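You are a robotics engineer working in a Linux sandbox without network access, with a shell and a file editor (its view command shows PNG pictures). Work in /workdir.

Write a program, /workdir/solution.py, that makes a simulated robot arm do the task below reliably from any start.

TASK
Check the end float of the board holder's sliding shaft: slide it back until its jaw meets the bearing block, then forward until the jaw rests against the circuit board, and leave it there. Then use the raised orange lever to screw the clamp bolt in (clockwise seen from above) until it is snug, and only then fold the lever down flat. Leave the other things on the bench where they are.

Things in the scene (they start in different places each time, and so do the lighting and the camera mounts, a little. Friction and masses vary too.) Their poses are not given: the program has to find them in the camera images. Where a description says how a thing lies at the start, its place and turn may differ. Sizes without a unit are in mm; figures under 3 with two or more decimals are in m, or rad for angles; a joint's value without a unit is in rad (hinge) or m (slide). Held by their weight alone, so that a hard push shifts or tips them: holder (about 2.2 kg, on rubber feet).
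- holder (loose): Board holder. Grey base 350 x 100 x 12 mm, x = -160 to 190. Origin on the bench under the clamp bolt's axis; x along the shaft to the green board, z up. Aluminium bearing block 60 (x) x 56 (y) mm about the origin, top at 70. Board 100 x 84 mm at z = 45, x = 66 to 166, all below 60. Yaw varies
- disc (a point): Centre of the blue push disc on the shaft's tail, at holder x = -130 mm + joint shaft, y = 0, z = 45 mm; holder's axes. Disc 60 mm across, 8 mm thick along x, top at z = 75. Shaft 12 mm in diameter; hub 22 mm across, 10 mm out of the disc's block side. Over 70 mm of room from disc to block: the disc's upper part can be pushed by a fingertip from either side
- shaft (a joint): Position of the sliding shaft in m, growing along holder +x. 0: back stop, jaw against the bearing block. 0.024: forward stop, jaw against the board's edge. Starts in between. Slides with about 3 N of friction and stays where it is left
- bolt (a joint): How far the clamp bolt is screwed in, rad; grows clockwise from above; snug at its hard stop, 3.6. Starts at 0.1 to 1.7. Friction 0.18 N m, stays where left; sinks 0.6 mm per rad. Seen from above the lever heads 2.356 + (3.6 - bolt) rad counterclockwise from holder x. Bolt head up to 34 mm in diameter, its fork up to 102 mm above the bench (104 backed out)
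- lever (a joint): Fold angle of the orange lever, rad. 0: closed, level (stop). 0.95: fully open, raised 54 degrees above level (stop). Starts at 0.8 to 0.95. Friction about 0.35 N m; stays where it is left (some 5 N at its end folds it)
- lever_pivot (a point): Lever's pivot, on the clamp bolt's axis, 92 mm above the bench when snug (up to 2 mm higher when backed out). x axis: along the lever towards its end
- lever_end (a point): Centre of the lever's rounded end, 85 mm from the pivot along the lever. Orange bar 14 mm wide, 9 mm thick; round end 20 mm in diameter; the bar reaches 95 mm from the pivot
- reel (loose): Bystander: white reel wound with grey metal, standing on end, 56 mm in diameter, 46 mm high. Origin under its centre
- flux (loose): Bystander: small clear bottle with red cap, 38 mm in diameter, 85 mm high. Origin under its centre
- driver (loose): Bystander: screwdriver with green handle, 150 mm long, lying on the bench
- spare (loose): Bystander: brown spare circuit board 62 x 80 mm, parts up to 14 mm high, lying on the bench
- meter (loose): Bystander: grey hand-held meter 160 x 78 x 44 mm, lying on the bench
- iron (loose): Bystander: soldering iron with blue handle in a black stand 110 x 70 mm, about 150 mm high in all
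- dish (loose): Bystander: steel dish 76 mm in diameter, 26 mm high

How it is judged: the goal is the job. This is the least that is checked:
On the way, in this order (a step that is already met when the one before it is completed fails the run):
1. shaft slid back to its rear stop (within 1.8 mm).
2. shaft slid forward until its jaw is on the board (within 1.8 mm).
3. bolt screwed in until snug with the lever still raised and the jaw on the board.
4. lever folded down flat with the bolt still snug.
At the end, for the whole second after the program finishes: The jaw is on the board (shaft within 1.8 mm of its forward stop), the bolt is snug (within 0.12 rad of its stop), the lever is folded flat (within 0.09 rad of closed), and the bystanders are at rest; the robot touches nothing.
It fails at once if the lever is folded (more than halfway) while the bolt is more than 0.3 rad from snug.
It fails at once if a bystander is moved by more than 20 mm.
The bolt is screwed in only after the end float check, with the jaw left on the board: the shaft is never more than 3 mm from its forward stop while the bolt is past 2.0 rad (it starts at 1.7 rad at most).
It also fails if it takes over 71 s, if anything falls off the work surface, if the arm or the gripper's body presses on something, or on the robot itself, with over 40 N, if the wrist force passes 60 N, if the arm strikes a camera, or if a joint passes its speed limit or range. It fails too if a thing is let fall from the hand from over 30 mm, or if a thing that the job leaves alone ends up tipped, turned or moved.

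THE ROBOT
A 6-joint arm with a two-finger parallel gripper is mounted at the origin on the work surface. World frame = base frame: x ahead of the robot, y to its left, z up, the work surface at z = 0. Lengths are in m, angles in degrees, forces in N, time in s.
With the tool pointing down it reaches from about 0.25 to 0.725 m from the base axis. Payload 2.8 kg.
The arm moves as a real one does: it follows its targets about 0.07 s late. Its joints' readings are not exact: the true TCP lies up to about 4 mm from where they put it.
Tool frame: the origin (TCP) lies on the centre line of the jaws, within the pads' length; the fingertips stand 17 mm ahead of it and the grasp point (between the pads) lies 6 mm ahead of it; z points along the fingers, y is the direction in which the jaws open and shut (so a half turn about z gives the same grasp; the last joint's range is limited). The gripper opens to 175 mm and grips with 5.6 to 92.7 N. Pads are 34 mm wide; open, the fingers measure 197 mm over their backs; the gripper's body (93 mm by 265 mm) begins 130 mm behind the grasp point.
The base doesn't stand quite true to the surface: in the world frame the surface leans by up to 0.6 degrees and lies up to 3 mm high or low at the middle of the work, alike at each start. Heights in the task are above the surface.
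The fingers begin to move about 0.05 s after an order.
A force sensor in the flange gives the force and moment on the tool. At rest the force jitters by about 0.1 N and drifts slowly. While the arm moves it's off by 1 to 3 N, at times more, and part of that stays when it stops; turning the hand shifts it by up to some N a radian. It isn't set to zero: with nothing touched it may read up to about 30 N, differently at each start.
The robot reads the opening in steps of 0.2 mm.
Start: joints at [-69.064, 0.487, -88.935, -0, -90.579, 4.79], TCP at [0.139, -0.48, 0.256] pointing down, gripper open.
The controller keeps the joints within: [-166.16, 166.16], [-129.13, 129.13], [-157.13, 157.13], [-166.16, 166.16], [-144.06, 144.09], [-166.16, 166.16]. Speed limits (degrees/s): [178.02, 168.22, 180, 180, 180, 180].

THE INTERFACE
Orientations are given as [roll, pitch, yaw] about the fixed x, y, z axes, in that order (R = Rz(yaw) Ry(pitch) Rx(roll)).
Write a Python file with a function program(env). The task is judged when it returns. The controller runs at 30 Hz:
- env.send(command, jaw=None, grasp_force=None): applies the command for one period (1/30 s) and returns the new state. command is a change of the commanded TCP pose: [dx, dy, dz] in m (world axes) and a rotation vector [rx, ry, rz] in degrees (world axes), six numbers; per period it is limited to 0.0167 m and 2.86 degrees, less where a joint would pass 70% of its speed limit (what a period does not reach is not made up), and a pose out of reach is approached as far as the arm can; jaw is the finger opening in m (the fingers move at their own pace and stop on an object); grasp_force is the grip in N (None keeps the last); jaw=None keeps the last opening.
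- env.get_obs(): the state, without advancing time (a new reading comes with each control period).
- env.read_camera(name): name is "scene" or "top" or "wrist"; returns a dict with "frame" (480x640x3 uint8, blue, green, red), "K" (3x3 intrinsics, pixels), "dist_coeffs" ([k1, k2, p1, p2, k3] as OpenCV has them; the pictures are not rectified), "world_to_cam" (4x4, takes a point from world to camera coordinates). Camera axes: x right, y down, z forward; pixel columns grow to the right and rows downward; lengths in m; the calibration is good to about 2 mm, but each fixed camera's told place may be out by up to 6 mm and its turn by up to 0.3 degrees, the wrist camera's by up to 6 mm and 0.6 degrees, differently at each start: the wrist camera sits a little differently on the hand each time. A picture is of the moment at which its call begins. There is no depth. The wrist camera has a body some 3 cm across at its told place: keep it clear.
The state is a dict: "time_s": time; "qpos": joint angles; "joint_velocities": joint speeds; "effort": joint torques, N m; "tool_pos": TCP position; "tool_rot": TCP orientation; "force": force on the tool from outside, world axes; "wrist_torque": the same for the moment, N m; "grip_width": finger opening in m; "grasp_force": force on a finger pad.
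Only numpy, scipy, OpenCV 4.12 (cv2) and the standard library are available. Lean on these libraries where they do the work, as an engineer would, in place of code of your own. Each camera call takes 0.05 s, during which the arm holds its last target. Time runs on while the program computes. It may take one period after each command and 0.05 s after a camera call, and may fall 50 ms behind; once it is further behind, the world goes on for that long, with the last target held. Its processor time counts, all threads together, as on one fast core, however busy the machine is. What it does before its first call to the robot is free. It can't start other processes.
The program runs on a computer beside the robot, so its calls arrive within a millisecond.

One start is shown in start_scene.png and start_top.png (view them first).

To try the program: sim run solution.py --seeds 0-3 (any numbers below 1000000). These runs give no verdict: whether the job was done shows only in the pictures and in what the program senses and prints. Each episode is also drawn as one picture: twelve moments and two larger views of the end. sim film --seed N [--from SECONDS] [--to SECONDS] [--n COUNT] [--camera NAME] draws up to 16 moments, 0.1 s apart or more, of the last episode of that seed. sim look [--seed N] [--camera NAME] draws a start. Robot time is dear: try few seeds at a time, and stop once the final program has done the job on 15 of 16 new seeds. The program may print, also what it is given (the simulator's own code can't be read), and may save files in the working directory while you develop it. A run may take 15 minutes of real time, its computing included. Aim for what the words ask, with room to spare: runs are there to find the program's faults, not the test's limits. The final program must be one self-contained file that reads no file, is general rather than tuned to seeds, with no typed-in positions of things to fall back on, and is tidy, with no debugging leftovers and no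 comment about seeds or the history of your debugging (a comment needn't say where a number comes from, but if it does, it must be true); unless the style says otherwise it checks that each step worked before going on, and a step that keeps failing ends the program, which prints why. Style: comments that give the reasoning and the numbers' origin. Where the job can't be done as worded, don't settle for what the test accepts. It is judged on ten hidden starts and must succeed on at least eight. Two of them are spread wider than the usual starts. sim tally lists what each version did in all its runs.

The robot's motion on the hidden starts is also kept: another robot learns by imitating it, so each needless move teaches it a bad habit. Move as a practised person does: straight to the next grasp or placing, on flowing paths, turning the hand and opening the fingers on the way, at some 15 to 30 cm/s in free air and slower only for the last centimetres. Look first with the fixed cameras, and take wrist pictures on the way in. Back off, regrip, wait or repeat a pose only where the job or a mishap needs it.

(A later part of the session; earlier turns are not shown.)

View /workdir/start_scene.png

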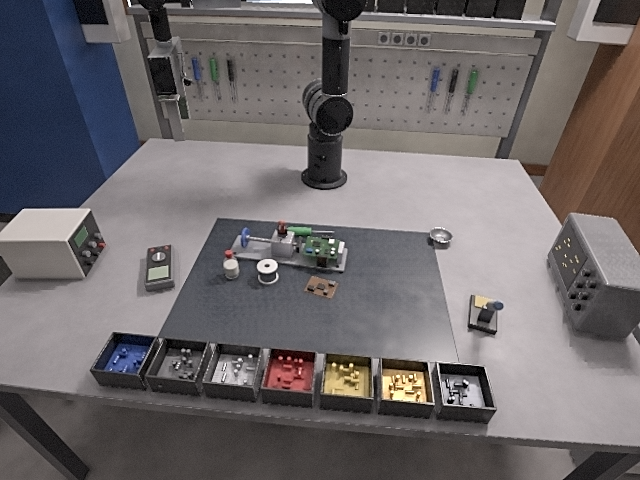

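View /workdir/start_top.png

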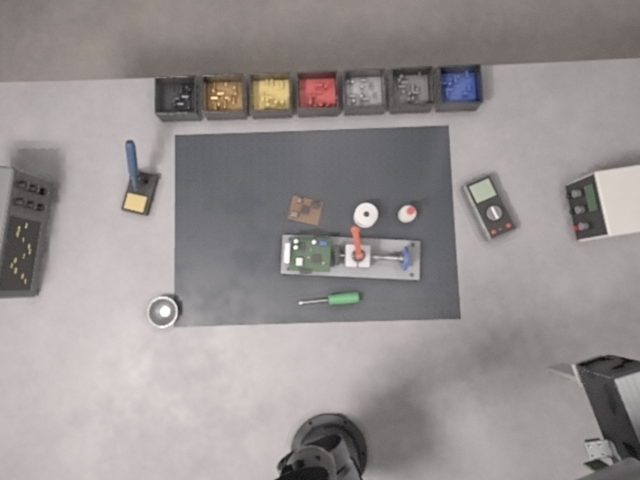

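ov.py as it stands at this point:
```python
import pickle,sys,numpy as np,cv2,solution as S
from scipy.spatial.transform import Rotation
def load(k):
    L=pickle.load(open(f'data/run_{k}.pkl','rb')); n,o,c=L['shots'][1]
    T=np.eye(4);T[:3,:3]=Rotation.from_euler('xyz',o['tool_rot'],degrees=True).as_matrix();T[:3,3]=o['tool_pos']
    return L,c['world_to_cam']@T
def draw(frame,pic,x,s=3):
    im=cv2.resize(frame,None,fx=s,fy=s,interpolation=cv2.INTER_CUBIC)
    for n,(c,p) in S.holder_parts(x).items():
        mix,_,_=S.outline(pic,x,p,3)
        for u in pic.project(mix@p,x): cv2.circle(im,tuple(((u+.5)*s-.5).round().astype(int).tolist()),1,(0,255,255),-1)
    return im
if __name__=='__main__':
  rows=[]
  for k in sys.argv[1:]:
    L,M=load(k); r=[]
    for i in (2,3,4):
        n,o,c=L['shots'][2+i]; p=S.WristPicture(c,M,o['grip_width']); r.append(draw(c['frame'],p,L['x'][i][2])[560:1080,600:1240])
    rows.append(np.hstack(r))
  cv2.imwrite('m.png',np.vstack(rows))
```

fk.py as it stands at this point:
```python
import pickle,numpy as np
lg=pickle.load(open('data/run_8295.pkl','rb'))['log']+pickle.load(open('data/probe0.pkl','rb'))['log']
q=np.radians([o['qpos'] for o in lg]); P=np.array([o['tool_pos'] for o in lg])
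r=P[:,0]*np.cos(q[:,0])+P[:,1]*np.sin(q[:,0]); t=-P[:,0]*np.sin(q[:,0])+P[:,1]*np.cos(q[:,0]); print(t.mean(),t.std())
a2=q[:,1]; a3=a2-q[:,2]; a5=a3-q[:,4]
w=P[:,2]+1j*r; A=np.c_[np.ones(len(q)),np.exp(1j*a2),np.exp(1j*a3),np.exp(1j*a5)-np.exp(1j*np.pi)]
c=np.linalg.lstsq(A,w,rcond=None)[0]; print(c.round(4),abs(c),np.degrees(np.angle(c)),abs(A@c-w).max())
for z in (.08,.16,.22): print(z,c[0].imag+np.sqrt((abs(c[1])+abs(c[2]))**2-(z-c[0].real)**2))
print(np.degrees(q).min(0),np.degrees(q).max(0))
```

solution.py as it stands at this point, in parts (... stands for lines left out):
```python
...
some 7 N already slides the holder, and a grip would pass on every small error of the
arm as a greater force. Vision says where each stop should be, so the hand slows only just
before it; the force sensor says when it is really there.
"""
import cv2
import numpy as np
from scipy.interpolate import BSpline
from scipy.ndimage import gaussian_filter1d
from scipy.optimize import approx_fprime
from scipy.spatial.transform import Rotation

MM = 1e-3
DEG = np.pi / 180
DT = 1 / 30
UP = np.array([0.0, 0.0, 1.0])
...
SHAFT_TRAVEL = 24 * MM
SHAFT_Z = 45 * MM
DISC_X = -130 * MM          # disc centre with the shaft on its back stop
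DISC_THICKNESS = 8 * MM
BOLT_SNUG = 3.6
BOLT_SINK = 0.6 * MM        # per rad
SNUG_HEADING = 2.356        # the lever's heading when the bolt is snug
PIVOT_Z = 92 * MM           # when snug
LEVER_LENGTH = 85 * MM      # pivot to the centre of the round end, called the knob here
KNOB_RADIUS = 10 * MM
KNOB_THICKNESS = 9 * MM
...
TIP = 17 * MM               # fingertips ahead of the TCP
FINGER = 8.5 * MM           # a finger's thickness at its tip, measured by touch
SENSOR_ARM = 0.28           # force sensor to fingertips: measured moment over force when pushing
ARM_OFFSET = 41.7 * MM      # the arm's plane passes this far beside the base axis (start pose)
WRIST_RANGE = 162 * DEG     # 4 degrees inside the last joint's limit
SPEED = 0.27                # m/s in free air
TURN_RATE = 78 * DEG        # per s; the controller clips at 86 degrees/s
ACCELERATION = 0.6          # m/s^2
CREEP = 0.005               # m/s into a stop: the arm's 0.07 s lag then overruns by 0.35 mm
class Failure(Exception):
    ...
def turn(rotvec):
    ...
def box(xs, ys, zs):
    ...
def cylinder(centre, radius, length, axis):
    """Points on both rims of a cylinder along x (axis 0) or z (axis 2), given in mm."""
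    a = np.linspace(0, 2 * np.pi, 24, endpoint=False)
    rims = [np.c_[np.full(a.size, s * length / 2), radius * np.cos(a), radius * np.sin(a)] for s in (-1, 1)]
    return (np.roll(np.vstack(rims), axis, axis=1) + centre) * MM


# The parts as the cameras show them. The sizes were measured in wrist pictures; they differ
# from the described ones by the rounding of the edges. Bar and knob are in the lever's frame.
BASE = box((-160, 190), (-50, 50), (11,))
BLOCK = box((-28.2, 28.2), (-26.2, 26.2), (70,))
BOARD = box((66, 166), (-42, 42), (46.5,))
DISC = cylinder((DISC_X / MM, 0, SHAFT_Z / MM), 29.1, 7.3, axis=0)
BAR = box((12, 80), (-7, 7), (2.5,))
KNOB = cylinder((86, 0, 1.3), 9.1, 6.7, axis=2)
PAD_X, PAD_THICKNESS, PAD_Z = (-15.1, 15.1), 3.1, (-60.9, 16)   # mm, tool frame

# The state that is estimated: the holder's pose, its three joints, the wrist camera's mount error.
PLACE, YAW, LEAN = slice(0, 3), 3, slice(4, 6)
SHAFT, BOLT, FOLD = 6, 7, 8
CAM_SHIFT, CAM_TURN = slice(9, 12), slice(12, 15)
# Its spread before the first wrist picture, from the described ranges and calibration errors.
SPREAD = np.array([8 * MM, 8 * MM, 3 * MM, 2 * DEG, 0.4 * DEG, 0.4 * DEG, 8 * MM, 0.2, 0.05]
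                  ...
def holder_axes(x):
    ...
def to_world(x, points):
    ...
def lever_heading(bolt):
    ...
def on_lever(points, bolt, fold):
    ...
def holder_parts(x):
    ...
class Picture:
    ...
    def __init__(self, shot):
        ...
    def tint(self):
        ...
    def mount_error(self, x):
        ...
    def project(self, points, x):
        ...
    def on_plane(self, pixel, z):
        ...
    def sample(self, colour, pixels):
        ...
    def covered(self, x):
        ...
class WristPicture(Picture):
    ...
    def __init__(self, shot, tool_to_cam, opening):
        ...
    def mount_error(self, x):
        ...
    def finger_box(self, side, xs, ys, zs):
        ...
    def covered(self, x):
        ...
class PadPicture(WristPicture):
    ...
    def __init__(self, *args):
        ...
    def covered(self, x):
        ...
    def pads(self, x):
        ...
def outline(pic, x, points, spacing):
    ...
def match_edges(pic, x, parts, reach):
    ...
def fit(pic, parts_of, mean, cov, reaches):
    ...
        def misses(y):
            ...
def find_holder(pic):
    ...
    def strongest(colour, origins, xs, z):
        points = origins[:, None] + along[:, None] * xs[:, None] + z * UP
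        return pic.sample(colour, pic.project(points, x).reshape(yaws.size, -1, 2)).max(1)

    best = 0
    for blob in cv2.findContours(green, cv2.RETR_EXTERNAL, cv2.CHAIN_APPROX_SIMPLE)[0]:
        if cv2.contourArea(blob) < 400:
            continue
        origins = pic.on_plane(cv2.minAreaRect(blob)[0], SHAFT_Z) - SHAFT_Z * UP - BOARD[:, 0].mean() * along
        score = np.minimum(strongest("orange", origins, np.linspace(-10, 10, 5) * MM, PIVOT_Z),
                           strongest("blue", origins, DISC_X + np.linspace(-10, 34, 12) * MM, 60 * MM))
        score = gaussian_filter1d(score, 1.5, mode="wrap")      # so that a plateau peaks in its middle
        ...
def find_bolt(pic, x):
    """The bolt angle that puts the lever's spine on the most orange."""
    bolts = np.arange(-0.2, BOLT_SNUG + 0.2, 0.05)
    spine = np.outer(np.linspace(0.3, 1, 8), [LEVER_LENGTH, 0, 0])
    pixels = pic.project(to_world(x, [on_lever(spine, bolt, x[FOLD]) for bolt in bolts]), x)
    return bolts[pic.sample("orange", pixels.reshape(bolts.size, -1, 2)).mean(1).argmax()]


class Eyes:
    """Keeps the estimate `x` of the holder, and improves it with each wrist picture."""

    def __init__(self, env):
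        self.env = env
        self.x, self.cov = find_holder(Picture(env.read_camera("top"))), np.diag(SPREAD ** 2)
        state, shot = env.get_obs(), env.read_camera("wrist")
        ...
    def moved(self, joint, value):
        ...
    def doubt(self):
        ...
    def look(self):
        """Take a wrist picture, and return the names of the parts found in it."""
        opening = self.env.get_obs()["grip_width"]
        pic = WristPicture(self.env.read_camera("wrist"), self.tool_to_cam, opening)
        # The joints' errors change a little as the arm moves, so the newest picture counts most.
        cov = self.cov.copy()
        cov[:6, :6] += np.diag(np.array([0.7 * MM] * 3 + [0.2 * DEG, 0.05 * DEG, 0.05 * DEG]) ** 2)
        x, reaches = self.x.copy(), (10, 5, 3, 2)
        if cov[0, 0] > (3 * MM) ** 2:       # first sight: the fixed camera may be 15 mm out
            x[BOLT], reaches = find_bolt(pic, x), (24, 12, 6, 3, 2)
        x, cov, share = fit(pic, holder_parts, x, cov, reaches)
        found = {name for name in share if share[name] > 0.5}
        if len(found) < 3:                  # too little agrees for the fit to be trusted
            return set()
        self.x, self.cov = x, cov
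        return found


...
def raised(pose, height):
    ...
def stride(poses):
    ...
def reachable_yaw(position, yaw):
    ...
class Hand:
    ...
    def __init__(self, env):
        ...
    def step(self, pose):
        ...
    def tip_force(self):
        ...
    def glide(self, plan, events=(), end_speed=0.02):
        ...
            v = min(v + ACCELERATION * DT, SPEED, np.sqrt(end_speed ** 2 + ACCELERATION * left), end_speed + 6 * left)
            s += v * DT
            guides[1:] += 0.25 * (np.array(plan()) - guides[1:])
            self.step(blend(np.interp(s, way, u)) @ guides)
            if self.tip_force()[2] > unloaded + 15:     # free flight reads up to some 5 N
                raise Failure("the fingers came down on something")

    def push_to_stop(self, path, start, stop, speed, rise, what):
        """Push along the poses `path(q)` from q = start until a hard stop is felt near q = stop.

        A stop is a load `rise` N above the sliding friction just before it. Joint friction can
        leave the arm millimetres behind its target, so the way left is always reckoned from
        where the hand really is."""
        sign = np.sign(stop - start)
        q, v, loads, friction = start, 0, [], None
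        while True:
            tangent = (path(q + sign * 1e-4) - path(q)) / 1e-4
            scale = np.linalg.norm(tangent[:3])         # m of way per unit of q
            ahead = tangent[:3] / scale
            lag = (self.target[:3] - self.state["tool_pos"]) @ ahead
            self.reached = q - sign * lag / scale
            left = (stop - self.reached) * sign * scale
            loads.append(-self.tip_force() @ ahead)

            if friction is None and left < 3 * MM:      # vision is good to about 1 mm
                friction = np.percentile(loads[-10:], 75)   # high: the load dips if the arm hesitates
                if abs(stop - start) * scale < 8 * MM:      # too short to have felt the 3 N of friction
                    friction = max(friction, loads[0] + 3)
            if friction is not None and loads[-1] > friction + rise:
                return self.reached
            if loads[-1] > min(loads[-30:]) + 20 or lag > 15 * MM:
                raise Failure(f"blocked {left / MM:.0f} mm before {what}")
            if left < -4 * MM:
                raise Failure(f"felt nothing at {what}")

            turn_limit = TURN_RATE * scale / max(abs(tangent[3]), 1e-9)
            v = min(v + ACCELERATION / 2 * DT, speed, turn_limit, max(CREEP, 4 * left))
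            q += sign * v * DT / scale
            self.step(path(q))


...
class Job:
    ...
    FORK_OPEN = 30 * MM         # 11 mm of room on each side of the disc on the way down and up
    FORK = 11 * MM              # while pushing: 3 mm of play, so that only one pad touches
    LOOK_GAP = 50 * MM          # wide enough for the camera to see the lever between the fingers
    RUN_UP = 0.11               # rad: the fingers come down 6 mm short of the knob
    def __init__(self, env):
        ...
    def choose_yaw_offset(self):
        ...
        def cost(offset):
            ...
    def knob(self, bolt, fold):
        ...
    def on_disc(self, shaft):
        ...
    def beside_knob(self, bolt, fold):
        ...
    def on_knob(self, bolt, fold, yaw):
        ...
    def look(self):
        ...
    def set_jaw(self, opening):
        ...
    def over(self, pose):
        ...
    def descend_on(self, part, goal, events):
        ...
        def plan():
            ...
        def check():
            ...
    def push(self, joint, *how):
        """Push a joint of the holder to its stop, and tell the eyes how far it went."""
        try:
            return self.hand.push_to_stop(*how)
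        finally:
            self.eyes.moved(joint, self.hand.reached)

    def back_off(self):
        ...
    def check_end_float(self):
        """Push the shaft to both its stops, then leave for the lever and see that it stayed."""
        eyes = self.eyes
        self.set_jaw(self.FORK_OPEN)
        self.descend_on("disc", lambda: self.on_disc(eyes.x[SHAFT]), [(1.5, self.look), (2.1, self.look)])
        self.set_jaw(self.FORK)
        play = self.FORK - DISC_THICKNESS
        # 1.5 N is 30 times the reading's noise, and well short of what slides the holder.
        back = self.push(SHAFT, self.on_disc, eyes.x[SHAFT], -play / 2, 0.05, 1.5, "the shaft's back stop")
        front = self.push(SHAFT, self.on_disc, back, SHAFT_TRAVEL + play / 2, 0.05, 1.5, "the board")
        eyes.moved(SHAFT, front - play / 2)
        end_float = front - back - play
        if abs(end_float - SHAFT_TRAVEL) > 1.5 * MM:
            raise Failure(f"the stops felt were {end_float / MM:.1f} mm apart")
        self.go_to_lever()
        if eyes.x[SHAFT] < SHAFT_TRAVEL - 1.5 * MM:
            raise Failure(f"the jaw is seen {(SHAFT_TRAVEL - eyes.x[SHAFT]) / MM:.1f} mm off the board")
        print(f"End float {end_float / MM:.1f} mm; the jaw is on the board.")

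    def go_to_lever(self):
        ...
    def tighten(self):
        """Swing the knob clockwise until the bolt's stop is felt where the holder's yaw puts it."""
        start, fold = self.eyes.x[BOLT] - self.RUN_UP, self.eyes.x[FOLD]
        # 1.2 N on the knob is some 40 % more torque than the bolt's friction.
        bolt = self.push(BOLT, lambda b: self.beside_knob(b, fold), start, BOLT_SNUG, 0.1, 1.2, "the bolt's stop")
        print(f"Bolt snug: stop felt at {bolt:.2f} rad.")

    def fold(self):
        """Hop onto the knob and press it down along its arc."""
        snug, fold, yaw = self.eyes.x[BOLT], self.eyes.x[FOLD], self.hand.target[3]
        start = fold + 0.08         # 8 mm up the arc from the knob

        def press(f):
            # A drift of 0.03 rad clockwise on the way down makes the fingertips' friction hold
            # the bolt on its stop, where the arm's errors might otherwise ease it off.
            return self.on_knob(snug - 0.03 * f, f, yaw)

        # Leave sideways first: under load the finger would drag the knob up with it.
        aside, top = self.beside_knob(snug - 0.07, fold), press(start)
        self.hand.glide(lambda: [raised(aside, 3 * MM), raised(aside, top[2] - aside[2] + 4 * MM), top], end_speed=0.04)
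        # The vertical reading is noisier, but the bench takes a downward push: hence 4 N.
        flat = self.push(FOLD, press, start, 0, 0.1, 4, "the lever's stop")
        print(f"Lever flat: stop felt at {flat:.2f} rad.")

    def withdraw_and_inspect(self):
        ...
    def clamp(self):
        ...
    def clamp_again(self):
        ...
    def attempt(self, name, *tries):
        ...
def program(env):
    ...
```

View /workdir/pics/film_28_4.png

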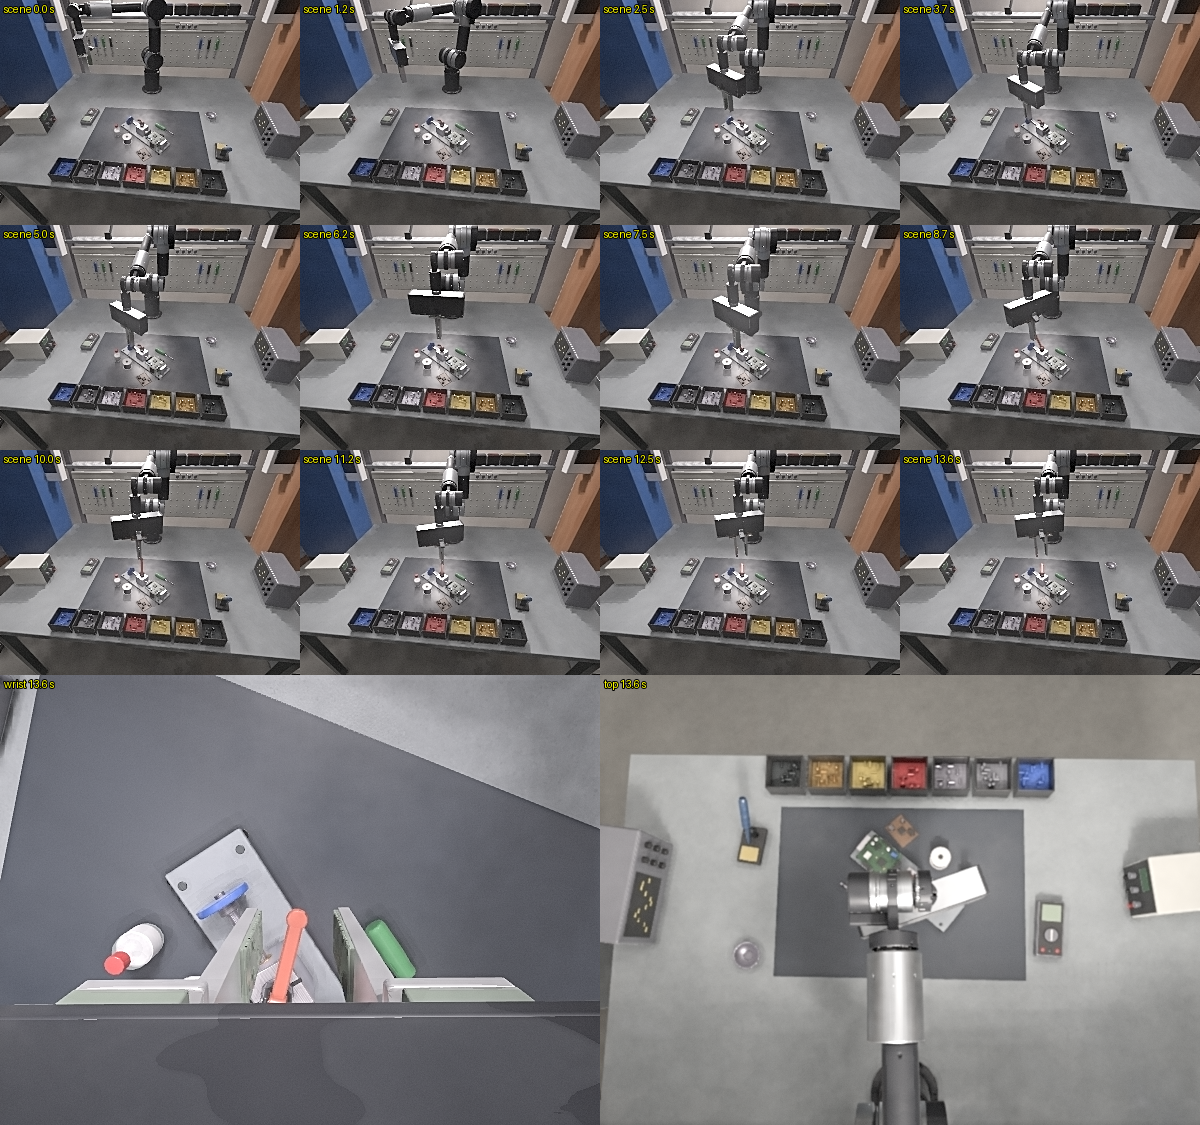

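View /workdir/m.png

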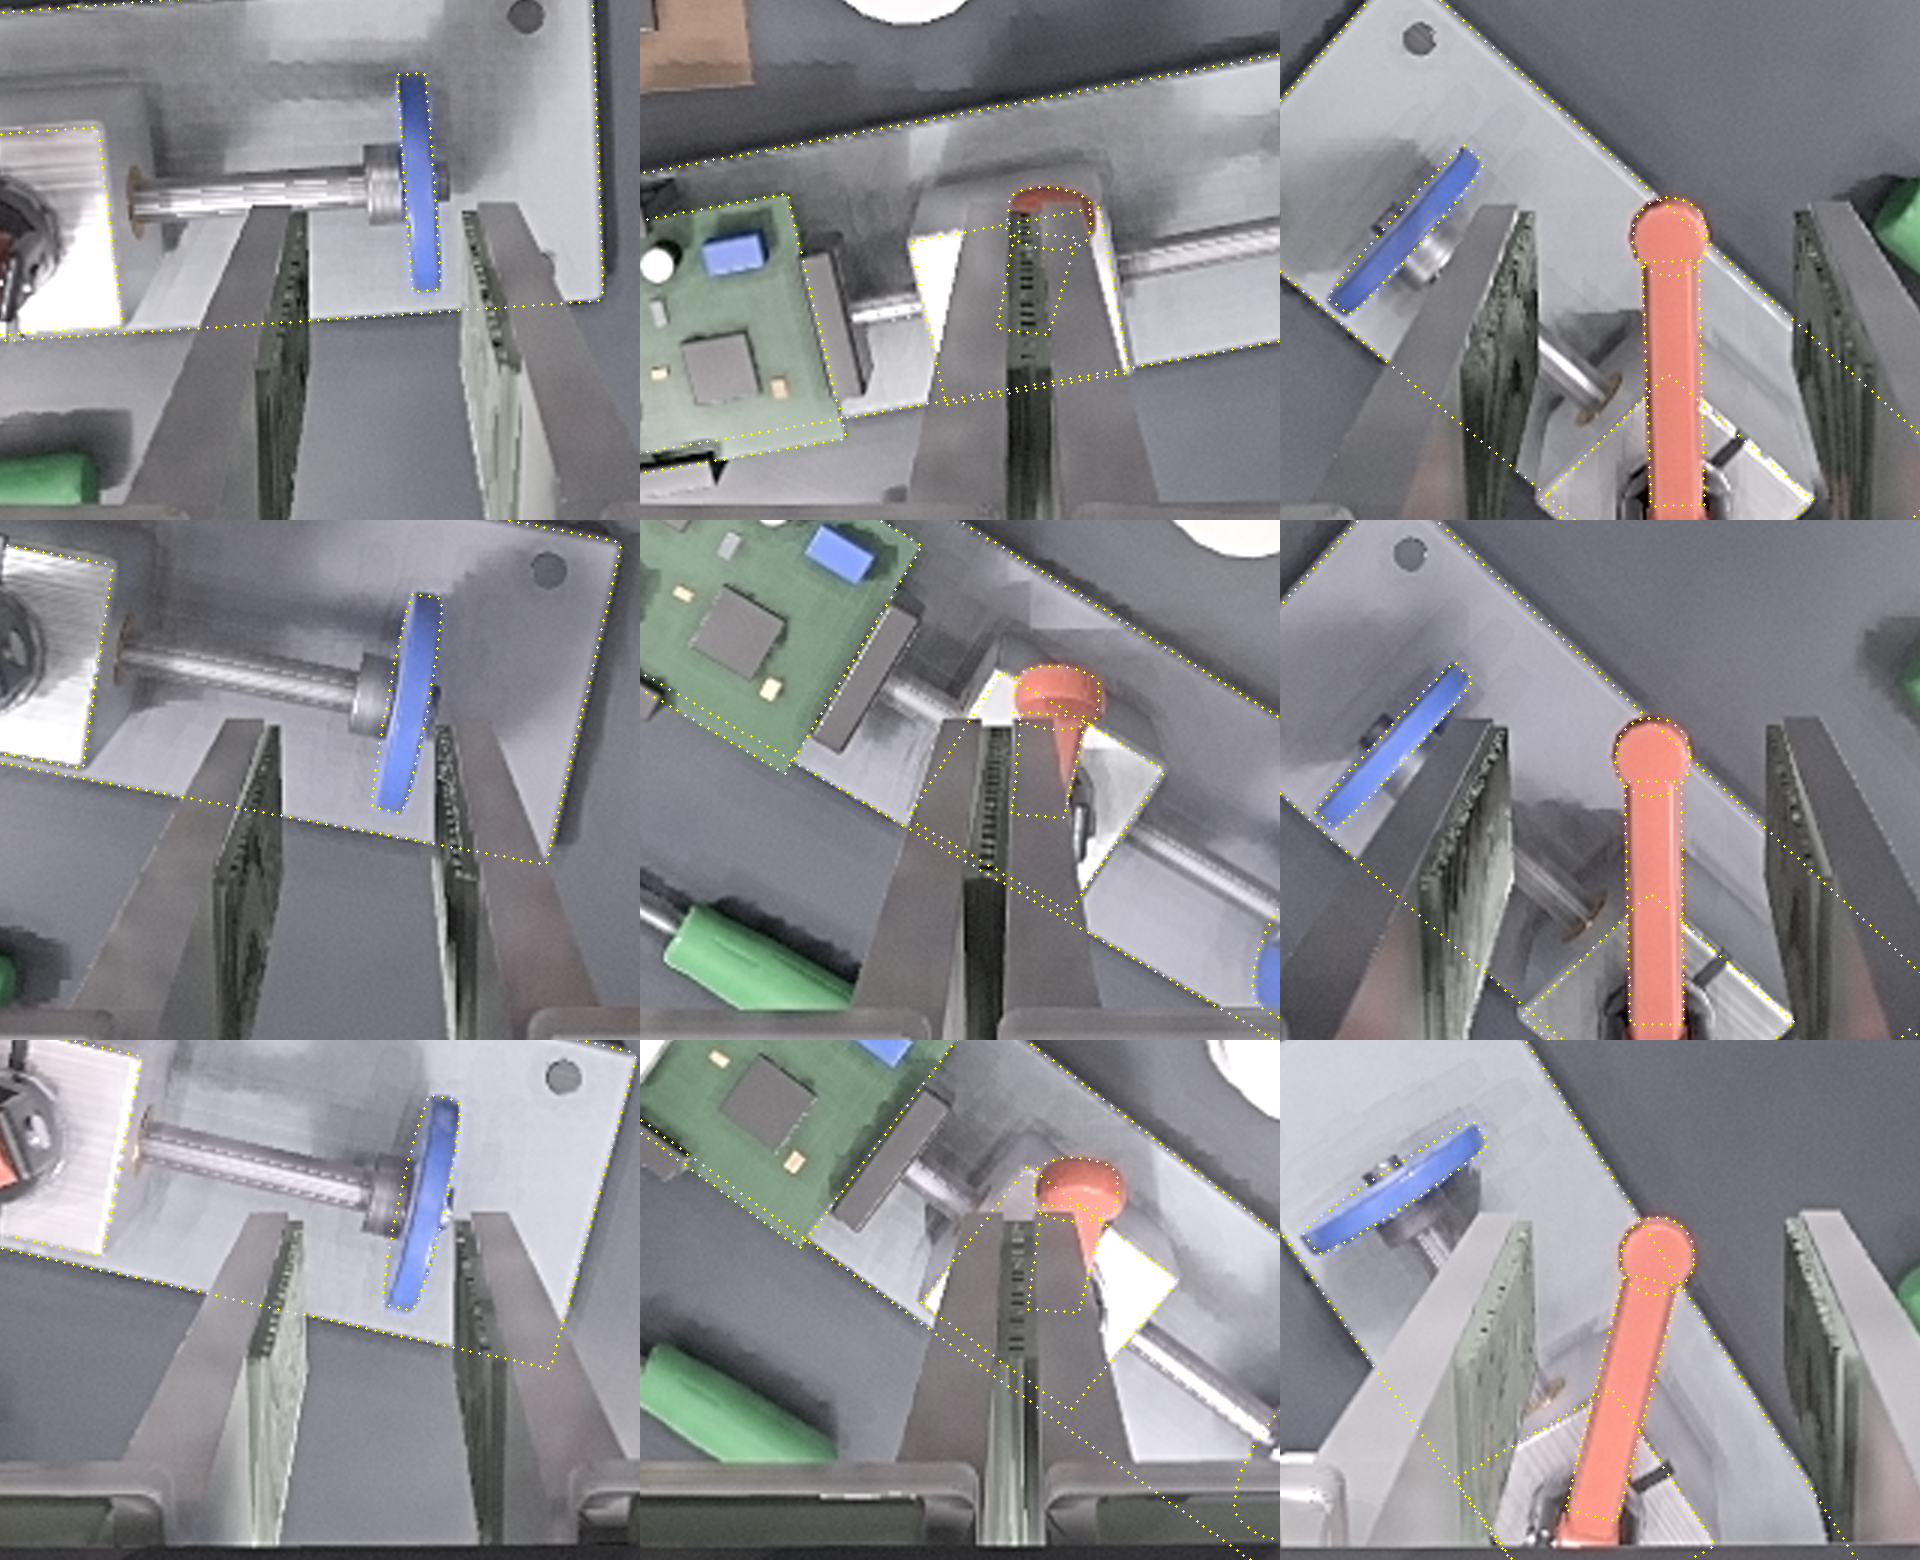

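```bash
cd /workdir; cat > t5.py <<'E'
from ov import *
from scipy.optimize import least_squares
np.set_printoptions(precision=3,suppress=True,linewidth=200)
def setS(s):
    S.BAR=S.box((12,80),(-s[0],s[0]),(s[1],)); S.KNOB=S.cylinder((s[2],0,s[3]),s[4],s[5],2)
V=[];keys=['3990','25597','14997','10209','8295']; J=[]
for k in keys:
    L,M=load(k); J+=list(L['x'][2][2][7:9])
    for i in (0,1,2,4):
        n,o,c=L['shots'][2+i]; p=S.WristPicture(c,M,o['grip_width']); x=L['x'][i][2]
        f=S.match_edges(p,x,S.holder_parts(x),3); V.append((p,x,{m:f[m] for m in('bar','knob')},keys.index(k),i==4))
def res(q,split=False):
    setS(q); R=[]
    for p,x,f,k,end in V:
        x=x.copy(); x[7:9]=(x[7],0) if end else q[6+2*k:8+2*k]; P=S.holder_parts(x)
        R.append(np.concatenate([((p.project(a[0]@P[m][1],x)-a[2])*a[1]).sum(1) for m,a in f.items()]))
    return R if split else np.concatenate(R)
q0=np.r_[7,2.5,86,1.3,9.1,6.7,J]; r=least_squares(res,q0,loss='cauchy',f_scale=.6,x_scale=[1]*6+[.01]*10); print(q0,r.x,sep='\n')
print(np.array([np.median(abs(a)) for a in res(q0,1)])); print(np.array([np.median(abs(a)) for a in res(r.x,1)]))
E
python t5.py
mkdir -p looks; time (for s in $(seq 100 159); do f=$(sim look --seed $s --camera top | awk '{print $2}'); mv $f looks/$s.png; done)
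```

```text
[ 7.     2.5   86.     1.3    9.1    6.7    1.555  0.877  0.761  0.9    0.651  0.901  1.49   0.794  1.245  0.825]
[ 7.329  2.829 84.984  2.13   9.232  6.069  1.55   0.863  0.745  0.876  0.639  0.877  1.481  0.776  1.233  0.805]
[0.649 0.37  0.397 0.551 0.56  0.262 0.288 0.311 0.682 0.809 0.605 0.603 0.989 0.478 0.397 0.299 0.988 0.664 0.552 0.259]
[0.7   0.477 0.586 0.814 0.338 0.301 0.465 0.653 0.498 0.497 0.283 0.41  0.953 0.387 0.405 0.573 0.763 0.461 0.398 0.479]

real	1m23.415s
user	0m1.582s
sys	0m0.362s
```

```bash
cd /workdir; sed -i 's/^BAR = .*/BAR = box((12, 80), (-7.2, 7.2), (2,))/; s/^KNOB = .*/KNOB = cylinder((85, 0, 1), 9.2, 6.5, axis=2)/' solution.py
cat > replay.py <<'E'
import sys,glob
from ov import *
np.set_printoptions(precision=2,suppress=True,linewidth=200)
U=np.array([S.MM]*3+[S.DEG]*3+[S.MM,1,1]+[S.MM]*3+[S.DEG]*3)
class Env:
    def __init__(s,L,mod): s.L=L['shots']; s.i=0; s.mod=mod
    def get_obs(s): return s.L[s.i][1]
    def read_camera(s,n):
        c=s.L[s.i][2]; s.i+=1; return s.mod(dict(c),n)
def play(L,mod=lambda c,n:c,shift=None):
    e=S.Eyes(Env(L,mod)); out=[]
    if shift is not None: e.x[:4]+=shift
    for i in range(5):
        if i==2: e.moved(S.SHAFT,.024)
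        if i==4: e.moved(S.BOLT,3.6); e.moved(S.FOLD,0.01)
        f=e.look(); out.append((f,e.x/U))
    return out
def light(gain,noise):
    def m(c,n):
        f=c['frame']*np.array(gain)+np.random.randn(480,640,1)*noise+cv2.GaussianBlur(np.random.randn(480,640,3),(0,0),1.5)*noise*2
        c['frame']=np.clip(f,0,255).astype(np.uint8); return c
    return m
if __name__=='__main__':
  for f in sorted(glob.glob('data/run_*')):
    L=pickle.load(open(f,'rb'))
    if len(L['shots'])!=7: continue
    ref=play(L); print(f,ref[3][1][6:9],ref[4][1][6:9])
    def cmp(tag,**k):
        try: o=play(L,**k)
        except S.Failure as e: print('   ',tag,'FAIL',e); return
        d=np.max([abs(o[i][1]-ref[i][1])[:9] for i in (1,3,4)],0)
        ok='disc' in o[0][0]|o[1][0] and 'knob' in o[2][0]|o[3][0] and 'knob' in o[4][0]
        if not ok or d[:3].max()>1 or d[6]>.6 or d[7:].max()>.025: print('   ',tag,ok,d)
    for g in ([.5]*3,[1.4]*3,[.85,1,1.12],[1.12,1,.85],[1,1.07,1],[1,.93,1]): cmp(g,mod=light(g,2))
    for a in np.arange(0,6.2,.785): cmp(round(a,1),shift=[.018*np.cos(a),.018*np.sin(a),0,.02*np.cos(3*a)])
E
python replay.py
cat > scan.py <<'E'
import pickle,glob,cv2,numpy as np,solution as S
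c=dict(pickle.load(open('data/probe0.pkl','rb'))['top']); R=[]
for f in sorted(glob.glob('looks/*.png')):
    c['frame']=cv2.imread(f)
    try: x=S.find_holder(S.Picture(c))
    except S.Failure as e: print(f,e); continue
    k=S.to_world(x,S.on_lever([.085,0,0],3.6,.88)); y=x[3]+2.356-2*np.pi
    R.append([int(f[6:-4]),x[0]*1e3,x[1]*1e3,np.degrees(x[3]),x[6]*1e3,x[7],np.degrees(S.reachable_yaw(k,y)-y)])
R=np.array(R); np.set_printoptions(precision=1,suppress=True); print(R.min(0),R.max(0)); print(R[np.argsort(-R[:,6])][:10]); print(R[np.argsort(R[:,5])][:4]);print(R[np.argsort(R[:,4])][:3]);print(R[np.argsort(R[:,1])][[0,1,-2,-1]])
E
python scan.py
```

```text
data/run_10209.pkl [23.86  1.48  0.79] [23.93  3.61  0.  ]
    [1.4, 1.4, 1.4] False [0.32 0.28 0.58 0.05 0.08 0.19 0.53 0.1  0.04]
    [1.12, 1, 0.85] FAIL the top picture shows no green board in line with an orange lever and a blue disc
    1.6 False [0.06 0.18 0.07 0.03 0.09 0.03 0.2  1.05 0.22]
    2.4 False [0.16 0.09 0.04 0.03 0.08 0.09 0.15 0.58 0.23]
    3.1 False [0.18 0.12 0.05 0.04 0.09 0.09 0.17 0.25 0.17]
    3.9 False [0.11 0.07 0.09 0.04 0.08 0.06 0.16 0.18 0.14]
    4.7 False [0.1  0.12 0.11 0.04 0.13 0.04 0.31 0.09 0.04]
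data/run_14997.pkl [24.28  0.64  0.89] [24.43  3.61  0.01]
    [0.5, 0.5, 0.5] True [1.26 0.59 1.63 0.17 0.15 0.11 0.09 0.01 0.02]
    [1.4, 1.4, 1.4] True [0.2  0.32 0.18 0.09 0.24 0.13 0.61 0.02 0.05]
    [1.12, 1, 0.85] True [0.15 0.28 1.   0.05 0.06 0.02 1.34 0.   0.01]
    1.6 False [0.09 0.15 0.11 0.05 0.13 0.03 0.22 0.05 0.07]
    2.4 False [0.18 0.24 0.42 0.03 0.22 0.08 1.59 0.58 0.24]
    3.1 False [0.16 0.25 0.27 0.05 0.17 0.07 0.17 0.03 0.05]
data/run_25597.pkl [23.64  0.75  0.89] [23.83  3.6   0.02]
    [1.4, 1.4, 1.4] True [0.5  0.13 0.22 0.05 0.29 0.33 1.68 0.01 0.03]
    [1, 0.93, 1] True [0.56 0.78 0.48 0.03 0.19 0.13 0.22 0.   0.04]
    1.6 False [17.87 24.58  3.95  0.44  0.1   0.11  0.36  1.64  0.03]
    2.4 False [14.34 18.55  1.28  0.12  0.16  0.08 22.47  0.47  0.07]
    3.1 False [0.17 0.19 0.49 0.08 0.09 0.13 0.32 1.84 0.02]
    3.9 False [0.13 0.29 0.77 0.12 0.01 0.2  0.16 0.27 0.2 ]
data/run_3990.pkl [23.6   1.55  0.87] [23.61  3.6   0.02]
    [1.4, 1.4, 1.4] False [0.23 0.44 0.56 0.04 0.28 0.22 0.19 0.   0.02]
    1.6 False [0.09 0.14 0.05 0.01 0.03 0.04 0.05 0.84 0.22]
    2.4 False [0.22 0.09 0.08 0.01 0.08 0.1  0.13 0.35 0.13]
    3.1 False [0.24 0.09 0.07 0.03 0.07 0.12 0.11 0.18 0.1 ]
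    5.5 False [0.16 0.32 0.32 0.05 0.24 0.02 0.43 0.19 0.04]
data/run_8295.pkl [23.69  1.23  0.82] [23.78  3.61  0.02]
    [1.4, 1.4, 1.4] True [0.22 0.17 0.28 0.09 0.24 0.05 3.07 0.   0.01]
    [0.85, 1, 1.12] True [0.19 0.26 0.19 0.05 0.07 0.03 0.61 0.02 0.01]
    0.0 False [24.41  0.16  3.1   0.62  0.22  0.14  1.44  0.02  0.05]
    2.4 False [0.24 0.23 0.06 0.05 0.17 0.13 0.44 0.52 0.21]
    3.1 False [0.24 0.09 0.06 0.04 0.14 0.09 0.3  0.19 0.14]
[ 100.   416.6 -172.1   51.3    7.     0.     0. ] [159.  645.9 140.9 139.6  18.5   1.6  10.7]
[[139.  620.1 -46.3  51.3  18.5   0.2  10.7]
 [102.  558.5 -36.5  52.9  15.3   0.8   9.8]
 [119.  567.1  49.1  61.6  13.1   0.    9.8]
 [104.  534.6  24.5  60.   10.5   1.3   9.2]
 [108.  513.5  46.3  64.7  10.    0.2   7. ]
 [109.  639.8   5.9  59.9  11.8   0.4   6.4]
 [125.  561.9  96.3  71.9   8.5   1.3   3.6]
 [103.  562.7  81.6 106.1  15.4   0.2   0. ]
 [107.  616.9 -60.5  84.4  13.3   0.2   0. ]
 [106.  618.5 -36.1 106.   15.3   0.3   0. ]]
[[119.  567.1  49.1  61.6  13.1   0.    9.8]
 [118.  613.4 -54.   86.3  12.2   0.1   0. ]
 [103.  562.7  81.6 106.1  15.4   0.2   0. ]
 [107.  616.9 -60.5  84.4  13.3   0.2   0. ]]
[[ 115.   516.6   28.7   91.7    7.     0.2    0. ]
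 [ 101.   608.5 -138.1   84.     7.3    1.5    0. ]
 [ 125.   561.9   96.3   71.9    8.5    1.3    3.6]]
[[ 113.   416.6 -117.    71.3   12.     1.6    0. ]
 [ 156.   429.7 -156.1   77.2   12.3    1.2    0. ]
 [ 109.   639.8    5.9   59.9   11.8    0.4    6.4]
 [ 131.   645.9   84.6   79.    10.4    1.5    0. ]]
```

```bash
cd /workdir; python - <<'E'
s=open('solution.py').read()
def rep(a,b):
    global s
    assert s.count(a)==1,(s.count(a),a); s=s.replace(a,b)
rep('''        x, reaches = self.x.copy(), (10, 5, 3, 2)
        if cov[0, 0] > (3 * MM) ** 2:       # first sight: the fixed camera may be 15 mm out
            x[BOLT], reaches = find_bolt(pic, x), (24, 12, 6, 3, 2)
        x, cov, share = fit(pic, holder_parts, x, cov, reaches)
''','''        x = self.x.copy()
        if cov[0, 0] > (3 * MM) ** 2:       # first sight: too unsure for the edges to be told apart
            x[PLACE] += find_shift(pic, x)
            x[BOLT] = find_bolt(pic, x)
        x, cov, share = fit(pic, holder_parts, x, cov, (10, 6, 4, 3, 2))
''')
rep('''    spine = np.outer(np.linspace(0.3, 1, 8), [LEVER_LENGTH, 0, 0])
    pixels = pic.project(to_world(x, [on_lever(spine, bolt''','''    pixels = pic.project(to_world(x, [on_lever(SPINE, bolt''')
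rep('''PAD_X, PAD''','''SPINE = box(np.linspace(25, 85, 8), (0,), (0,))
PAD_X, PAD''')
rep("Bar and knob are in the lever's frame.","The lever's parts are in its own frame.")
rep('''class Eyes:''','''def find_shift(pic, x):
    """The level shift that best lays board, disc and lever on their colours.

    It searches 30 mm each way: twice what the errors of top camera and joints can add up to."""
    grid = np.arange(-30, 31, 3)
    shifts = box(grid, grid, (0,))
    # Spots on each part, and the level at which its colour counts in full.
    marks = (("green", box((70, 95, 120, 145), (-38, 0, 38), (45,)), 10),
             ("blue", box(((DISC_X + x[SHAFT]) / MM,), (-22, -11, 0, 11, 22), (62,)), 35),
             ("orange", on_lever(SPINE, x[BOLT], x[FOLD]), 40))
    score = 0
    for colour, spots, full in marks:
        pixels = pic.project(shifts[:, None] + to_world(x, spots), x).reshape(len(shifts), -1, 2)
        score += np.clip(pic.sample(colour, pixels) / full, 0, 1).mean(1)
    return shifts[gaussian_filter(score.reshape(grid.size, -1), 1).argmax()]


class Eyes:''')
rep("import gaussian_filter1d","import gaussian_filter"); rep("gaussian_filter1d(score, 1.5, mode=\"wrap\")      #","gaussian_filter(score, 1.5, mode=\"wrap\")        #")
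open('solution.py','w').write(s)
E
sed -i 's/for i in (1,3,4)\],0)/for i in (1,3)],0)/' replay.py; time python replay.py
```

```text
data/run_10209.pkl [23.9   1.48  0.79] [23.96  3.61  0.  ]
    [0.5, 0.5, 0.5] True [0.66 0.19 1.57 0.21 0.25 0.1  0.1  0.   0.01]
    [1, 1.07, 1] True [0.46 0.32 1.13 0.04 0.01 0.05 0.04 0.01 0.01]
data/run_14997.pkl [24.26  0.64  0.89] [24.4   3.61  0.01]
    [0.5, 0.5, 0.5] True [0.94 0.21 1.35 0.04 0.14 0.05 0.1  0.01 0.01]
    [1.4, 1.4, 1.4] True [0.11 0.15 0.5  0.12 0.24 0.16 2.05 0.02 0.  ]
    [1.12, 1, 0.85] True [0.16 0.06 0.61 0.02 0.06 0.02 1.53 0.   0.01]
data/run_25597.pkl [23.73  0.75  0.89] [23.91  3.6   0.03]
    [1.4, 1.4, 1.4] True [0.38 0.17 0.28 0.12 0.26 0.31 1.45 0.02 0.02]
    [0.85, 1, 1.12] True [0.33 0.29 0.12 0.15 0.07 0.01 0.72 0.01 0.  ]
data/run_3990.pkl [23.61  1.55  0.87] [23.62  3.6   0.02]
data/run_8295.pkl [23.63  1.23  0.82] [23.73  3.61  0.02]
    [1.4, 1.4, 1.4] False [0.06 0.22 0.12 0.06 0.24 0.04 3.33 0.01 0.  ]

real	0m17.181s
user	0m17.286s
sys	0m0.504s
```

```bash
cd /workdir; cat > t6.py <<'E'
from replay import *
_i=S.Picture.__init__; _f=S.fit; sh=[]
def fit(*a):
    r=_f(*a); sh.append(r[2].get('disc')); return r
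S.fit=fit
Ls=[pickle.load(open(f,'rb')) for f in sorted(glob.glob('data/run_*'))]
for name,fn in dict(raw=lambda c:c['blue'],clip45=lambda c:np.minimum(c['blue'],45),norm=lambda c:130*c['blue']/(c['light']+30),normclip=lambda c:np.clip(130*c['blue']/(c['light']+30),10,60)).items():
    def init(s,shot): _i(s,shot); s.channel['blue']=fn(s.channel)
    S.Picture.__init__=init; print(name)
    for g in (1,1.4,.5):
        A=[];B=[]
        for L in Ls:
            sh.clear(); o=play(L,mod=light([g]*3,0)); A.append([o[i][1][6] for i in (2,3,4)]); B.append(sh[2:])
        print('  ',g,np.mean(A,0),np.min(A,0),np.max(A,0),np.mean(B,0),np.min(B,0))
E
python t6.py
```

```text
raw
   1 [23.87 23.83 23.92] [23.57 23.61 23.62] [24.34 24.26 24.4 ] [0.7  0.99 0.8  0.78 0.63] [0.56 0.95 0.47 0.62 0.42]
   1.4 [23.4  23.37 23.57] [22.78 22.75 23.24] [23.78 23.73 23.76] [0.67 0.69 0.7  0.78 0.61] [0.44 0.3  0.33 0.62 0.26]
   0.5 [23.84 23.81 23.91] [23.53 23.5  23.54] [24.31 24.26 24.42] [0.63 0.97 0.78 0.72 0.61] [0.51 0.93 0.45 0.54 0.38]
clip45
   1 [23.43 23.31 23.53] [23.07 23.   23.21] [24.28 24.   24.13] [0.79 0.54 0.74 0.71 0.82] [0.57 0.5  0.53 0.53 0.63]
   1.4 [23.31 23.22 23.41] [22.79 22.76 22.95] [24.32 24.04 24.37] [0.68 0.55 0.71 0.73 0.77] [0.53 0.35 0.47 0.58 0.34]
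   0.5 [23.82 23.8  23.9 ] [23.53 23.51 23.54] [24.3  24.25 24.41] [0.62 0.97 0.8  0.72 0.58] [0.51 0.93 0.45 0.54 0.38]
norm
   1 [22.51 22.62 22.71] [20.66 20.79 20.85] [23.71 23.77 23.85] [0.77 0.78 0.76 0.73 0.35] [0.62 0.24 0.56 0.35 0.03]
   1.4 [22.74 22.79 22.89] [21.21 21.21 21.23] [23.71 23.66 23.64] [0.72 0.58 0.7  0.72 0.48] [0.61 0.1  0.46 0.3  0.08]
   0.5 [23.27 23.33 23.42] [21.66 21.94 22.16] [24.31 24.22 24.37] [0.71 0.82 0.77 0.76 0.44] [0.51 0.37 0.53 0.58 0.27]
normclip
   1 [22.64 22.73 22.83] [20.81 20.96 21.06] [23.81 23.81 23.89] [0.71 0.79 0.75 0.72 0.41] [0.47 0.32 0.51 0.29 0.08]
   1.4 [22.81 22.85 22.95] [21.22 21.22 21.21] [23.71 23.68 23.71] [0.73 0.71 0.7  0.73 0.53] [0.62 0.34 0.43 0.3  0.03]
   0.5 [23.26 23.32 23.43] [21.68 21.97 22.2 ] [24.24 24.16 24.37] [0.71 0.81 0.76 0.76 0.41] [0.54 0.37 0.53 0.58 0.19]
```

```bash
cd /workdir; sed -i 's/        if eyes.x\[SHAFT\] < SHAFT_TRAVEL - 1.5 \* MM:/        if "disc" in self.seen and eyes.x[SHAFT] < SHAFT_TRAVEL - 1.5 * MM:/' solution.py
(cat solution.py wrap.txt; echo "WRIST_RANGE=140*DEG") > dev.py; sim run dev.py --seeds 139,104
(cat solution.py wrap.txt; cat <<'E'
_step=Hand.step; _cnt={}
def step(s,pose):
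    import sys
    f=sys._getframe(1)
    if f.f_code.co_name=='push_to_stop':
        w=f.f_locals['what']; _cnt[w]=_cnt.get(w,0)+1
        if _cnt[w]=={'the board':12,"the bolt's stop":40,"the lever's stop":18}.get(w): raise Failure('injected at '+w)
    _step(s,pose)
Hand.step=step
E
) > dev2.py; sim run dev2.py --seeds 113
```

```text
seed 139: ran (13.98 s)
  peaks (forces smoothed over 0.04 s; joint_speed as a share of its limit): {'wrist_N': 8.76, 'joint_speed': 0.45}
  printed:
       2.28 [619.7  -32.14  -1.99  53.86  -0.08  -0.12  16.     0.18   0.86  -2.37   3.2   -2.21   0.01   0.33   0.14] knob:0.78 bar:0.92 disc:0.74 board:0.68 block:0.80 base:1.00
       2.60 [620.25 -32.45  -1.78  53.87  -0.23  -0.11  15.81   0.19   0.87  -2.57   3.13  -2.21  -0.01   0.37   0.13] knob:0.83 bar:0.65 disc:0.95 board:0.74 block:0.55 base:0.97
       5.82 [620.53 -32.61  -1.8   53.91  -0.26  -0.11  23.71   0.2    0.88  -2.72   3.13  -2.21  -0.01   0.41   0.13] knob:0.74 bar:0.70 disc:0.71 board:0.54 block:0.54 base:0.99
       6.50 [621.47 -32.92  -1.39  53.77  -0.25  -0.18  23.69   0.2    0.89  -3.2    2.95  -2.18  -0.06   0.51   0.1 ] knob:0.26 bar:1.00 disc:1.00 board:0.79 block:1.00 base:1.00
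    End float 24.1 mm; the jaw is on the board.
    Bolt snug: stop felt at 3.58 rad.
    Lever flat: stop felt at 0.01 rad.
       12.68 [621.7  -29.44  -1.3   53.45  -0.07  -0.36  23.88   3.62   0.02  -4.36   2.31  -2.09  -0.24   0.79   0.07] knob:0.75 bar:1.00 disc:0.72 board:0.00 block:0.67 base:1.00
    Seen: bolt at 3.62 rad, lever at 0.02 rad.
    key 9873
seed 104: ran (14.58 s)
  peaks (forces smoothed over 0.04 s; joint_speed as a share of its limit): {'wrist_N': 11.9, 'joint_speed': 0.47}
  printed:
       2.18 [523.72  26.09  -2.26  61.22   0.02  -0.31  11.52   1.26   0.9   -2.48   2.75  -2.64   0.03   0.32  -0.02] knob:0.78 bar:0.17 disc:0.94 board:0.58 block:0.91 base:1.00
       2.50 [523.7   25.9   -2.66  61.12  -0.03  -0.36  11.28   1.26   0.9   -2.44   2.79  -2.64   0.04   0.31  -0.02] knob:0.81 bar:0.37 disc:1.00 board:0.53 block:0.66 base:1.00
       6.12 [523.41  25.2   -3.05  61.13  -0.04  -0.29  23.81   1.27   0.9   -2.36   2.92  -2.65   0.07   0.29  -0.03] knob:0.69 bar:0.83 disc:0.72 board:0.30 block:0.86 base:1.00
       7.47 [524.39  24.32  -3.79  61.19  -0.11  -0.33  23.61   1.27   0.9   -2.19   2.5   -2.55  -0.05   0.23  -0.06] knob:0.00 bar:0.61 disc:0.80 board:0.39 block:0.97 base:0.94
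    End float 24.2 mm; the jaw is on the board.
    Bolt snug: stop felt at 3.63 rad.
    Lever flat: stop felt at 0.03 rad.
       13.28 [524.55  25.72  -3.71  61.21  -0.12  -0.38  23.6    3.61  -0.    -2.16   2.42  -2.52  -0.07   0.2   -0.11] knob:0.75 bar:0.90 disc:0.81 board:0.31 block:0.88 base:0.92
    Seen: bolt at 3.61 rad, lever at -0.00 rad.
    key 2853
seed 104 drawn, picture: /workdir/pics/film_30_104.png
seed 139 drawn, picture: /workdir/pics/film_30_139.png
2 run
seed 113: ran (20.6 s)
  peaks (forces smoothed over 0.04 s; joint_speed as a share of its limit): {'wrist_N': 8.71, 'joint_speed': 0.44}
  printed:
       1.68 [414.38 -90.18  -0.08  72.58  -0.32  -0.19  11.97   1.68   0.87  -0.92  -4.58  -2.34   0.21   0.46   0.25] knob:0.77 bar:0.50 disc:0.56 board:0.66 block:0.93 base:0.99
       2.00 [414.94 -90.6    0.14  72.53  -0.38  -0.32  11.91   1.67   0.86  -0.97  -4.64  -2.33   0.2    0.47   0.25] knob:0.78 bar:0.59 disc:1.00 board:0.74 block:0.89 base:0.87
    The end float check went wrong: injected at the board.
       4.85 [414.79 -90.38   0.1   72.55  -0.41  -0.34  11.43   1.68   0.86  -0.97  -4.64  -2.33   0.2    0.47   0.25] knob:0.77 bar:0.75 disc:1.00 board:0.65 block:0.96 base:0.94
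       5.13 [414.87 -90.44   0.12  72.59  -0.43  -0.37  11.41   1.68   0.86  -0.97  -4.63  -2.33   0.2    0.47   0.25] knob:0.82 bar:0.78 disc:1.00 board:0.65 block:0.96 base:0.99
       5.45 [415.08 -90.64   0.34  72.56  -0.47  -0.41  11.43   1.68   0.86  -0.96  -4.67  -2.32   0.19   0.47   0.25] knob:0.78 bar:0.50 disc:1.00 board:0.73 block:0.88 base:0.91
       8.57 [415.37 -90.44   0.31  72.57  -0.51  -0.43  24.04   1.68   0.86  -0.96  -4.69  -2.32   0.18   0.47   0.24] knob:0.85 bar:0.72 disc:1.00 board:0.48 block:0.92 base:0.95
       9.12 [416.01 -90.54   0.04  72.51  -0.53  -0.38  23.98   1.68   0.86  -0.86  -4.53  -2.34   0.23   0.44   0.23] knob:0.00 bar:0.00 disc:0.76 board:0.41 block:1.00 base:0.90
    End float 24.3 mm; the jaw is on the board.
    Clamping went wrong: injected at the bolt's stop.
       11.57 [416.54 -89.67   0.23  72.59  -0.39  -0.45  24.28   3.22   0.87  -0.94  -4.66  -2.32   0.19   0.46   0.23] knob:0.71 bar:0.75 disc:0.70 board:0.00 block:0.94 base:1.00
       11.75 [416.51 -89.65   0.4   72.61  -0.3   -0.5   24.31   3.22   0.87  -0.99  -4.72  -2.32   0.17   0.47   0.23] knob:0.89 bar:0.73 disc:0.70 board:0.00 block:1.00 base:1.00
       11.90 [416.5  -89.69   0.38  72.6   -0.25  -0.52  24.36   3.22   0.87  -1.02  -4.75  -2.31   0.17   0.48   0.23] knob:1.00 bar:0.70 disc:0.62 board:0.00 block:0.97 base:1.00
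    Bolt snug: stop felt at 3.59 rad.
    Clamping went wrong: injected at the lever's stop.
       15.05 [416.47 -89.05   1.37  72.52  -0.19  -0.48  24.07   3.6    0.53  -1.04  -4.74  -2.31   0.17   0.48   0.23] knob:0.86 bar:0.87 disc:1.00 board:0.00 block:0.84 base:1.00
       15.30 [416.56 -88.91   1.24  72.6   -0.2   -0.33  24.     3.6    0.52  -1.02  -4.69  -2.32   0.18   0.48   0.23] knob:0.80 bar:0.83 disc:1.00 board:0.00 block:0.79 base:0.91
       15.52 [416.46 -88.93   1.68  72.6   -0.14  -0.35  24.12   3.6    0.52  -1.04  -4.69  -2.32   0.18   0.48   0.23] knob:0.00 bar:0.88 disc:1.00 board:0.00 block:0.85 base:0.98
    Bolt snug: stop felt at 3.58 rad.
    Lever flat: stop felt at -0.01 rad.
       19.30 [416.03 -88.66   1.57  72.64  -0.12  -0.38  24.24   3.6    0.03  -1.02  -4.7   -2.32   0.18   0.48   0.23] knob:0.80 bar:1.00 disc:1.00 board:0.00 block:0.72 base:1.00
    Seen: bolt at 3.60 rad, lever at 0.03 rad.
    key 34434
seed 113 drawn, picture: /workdir/pics/film_31_113.png
1 run
```

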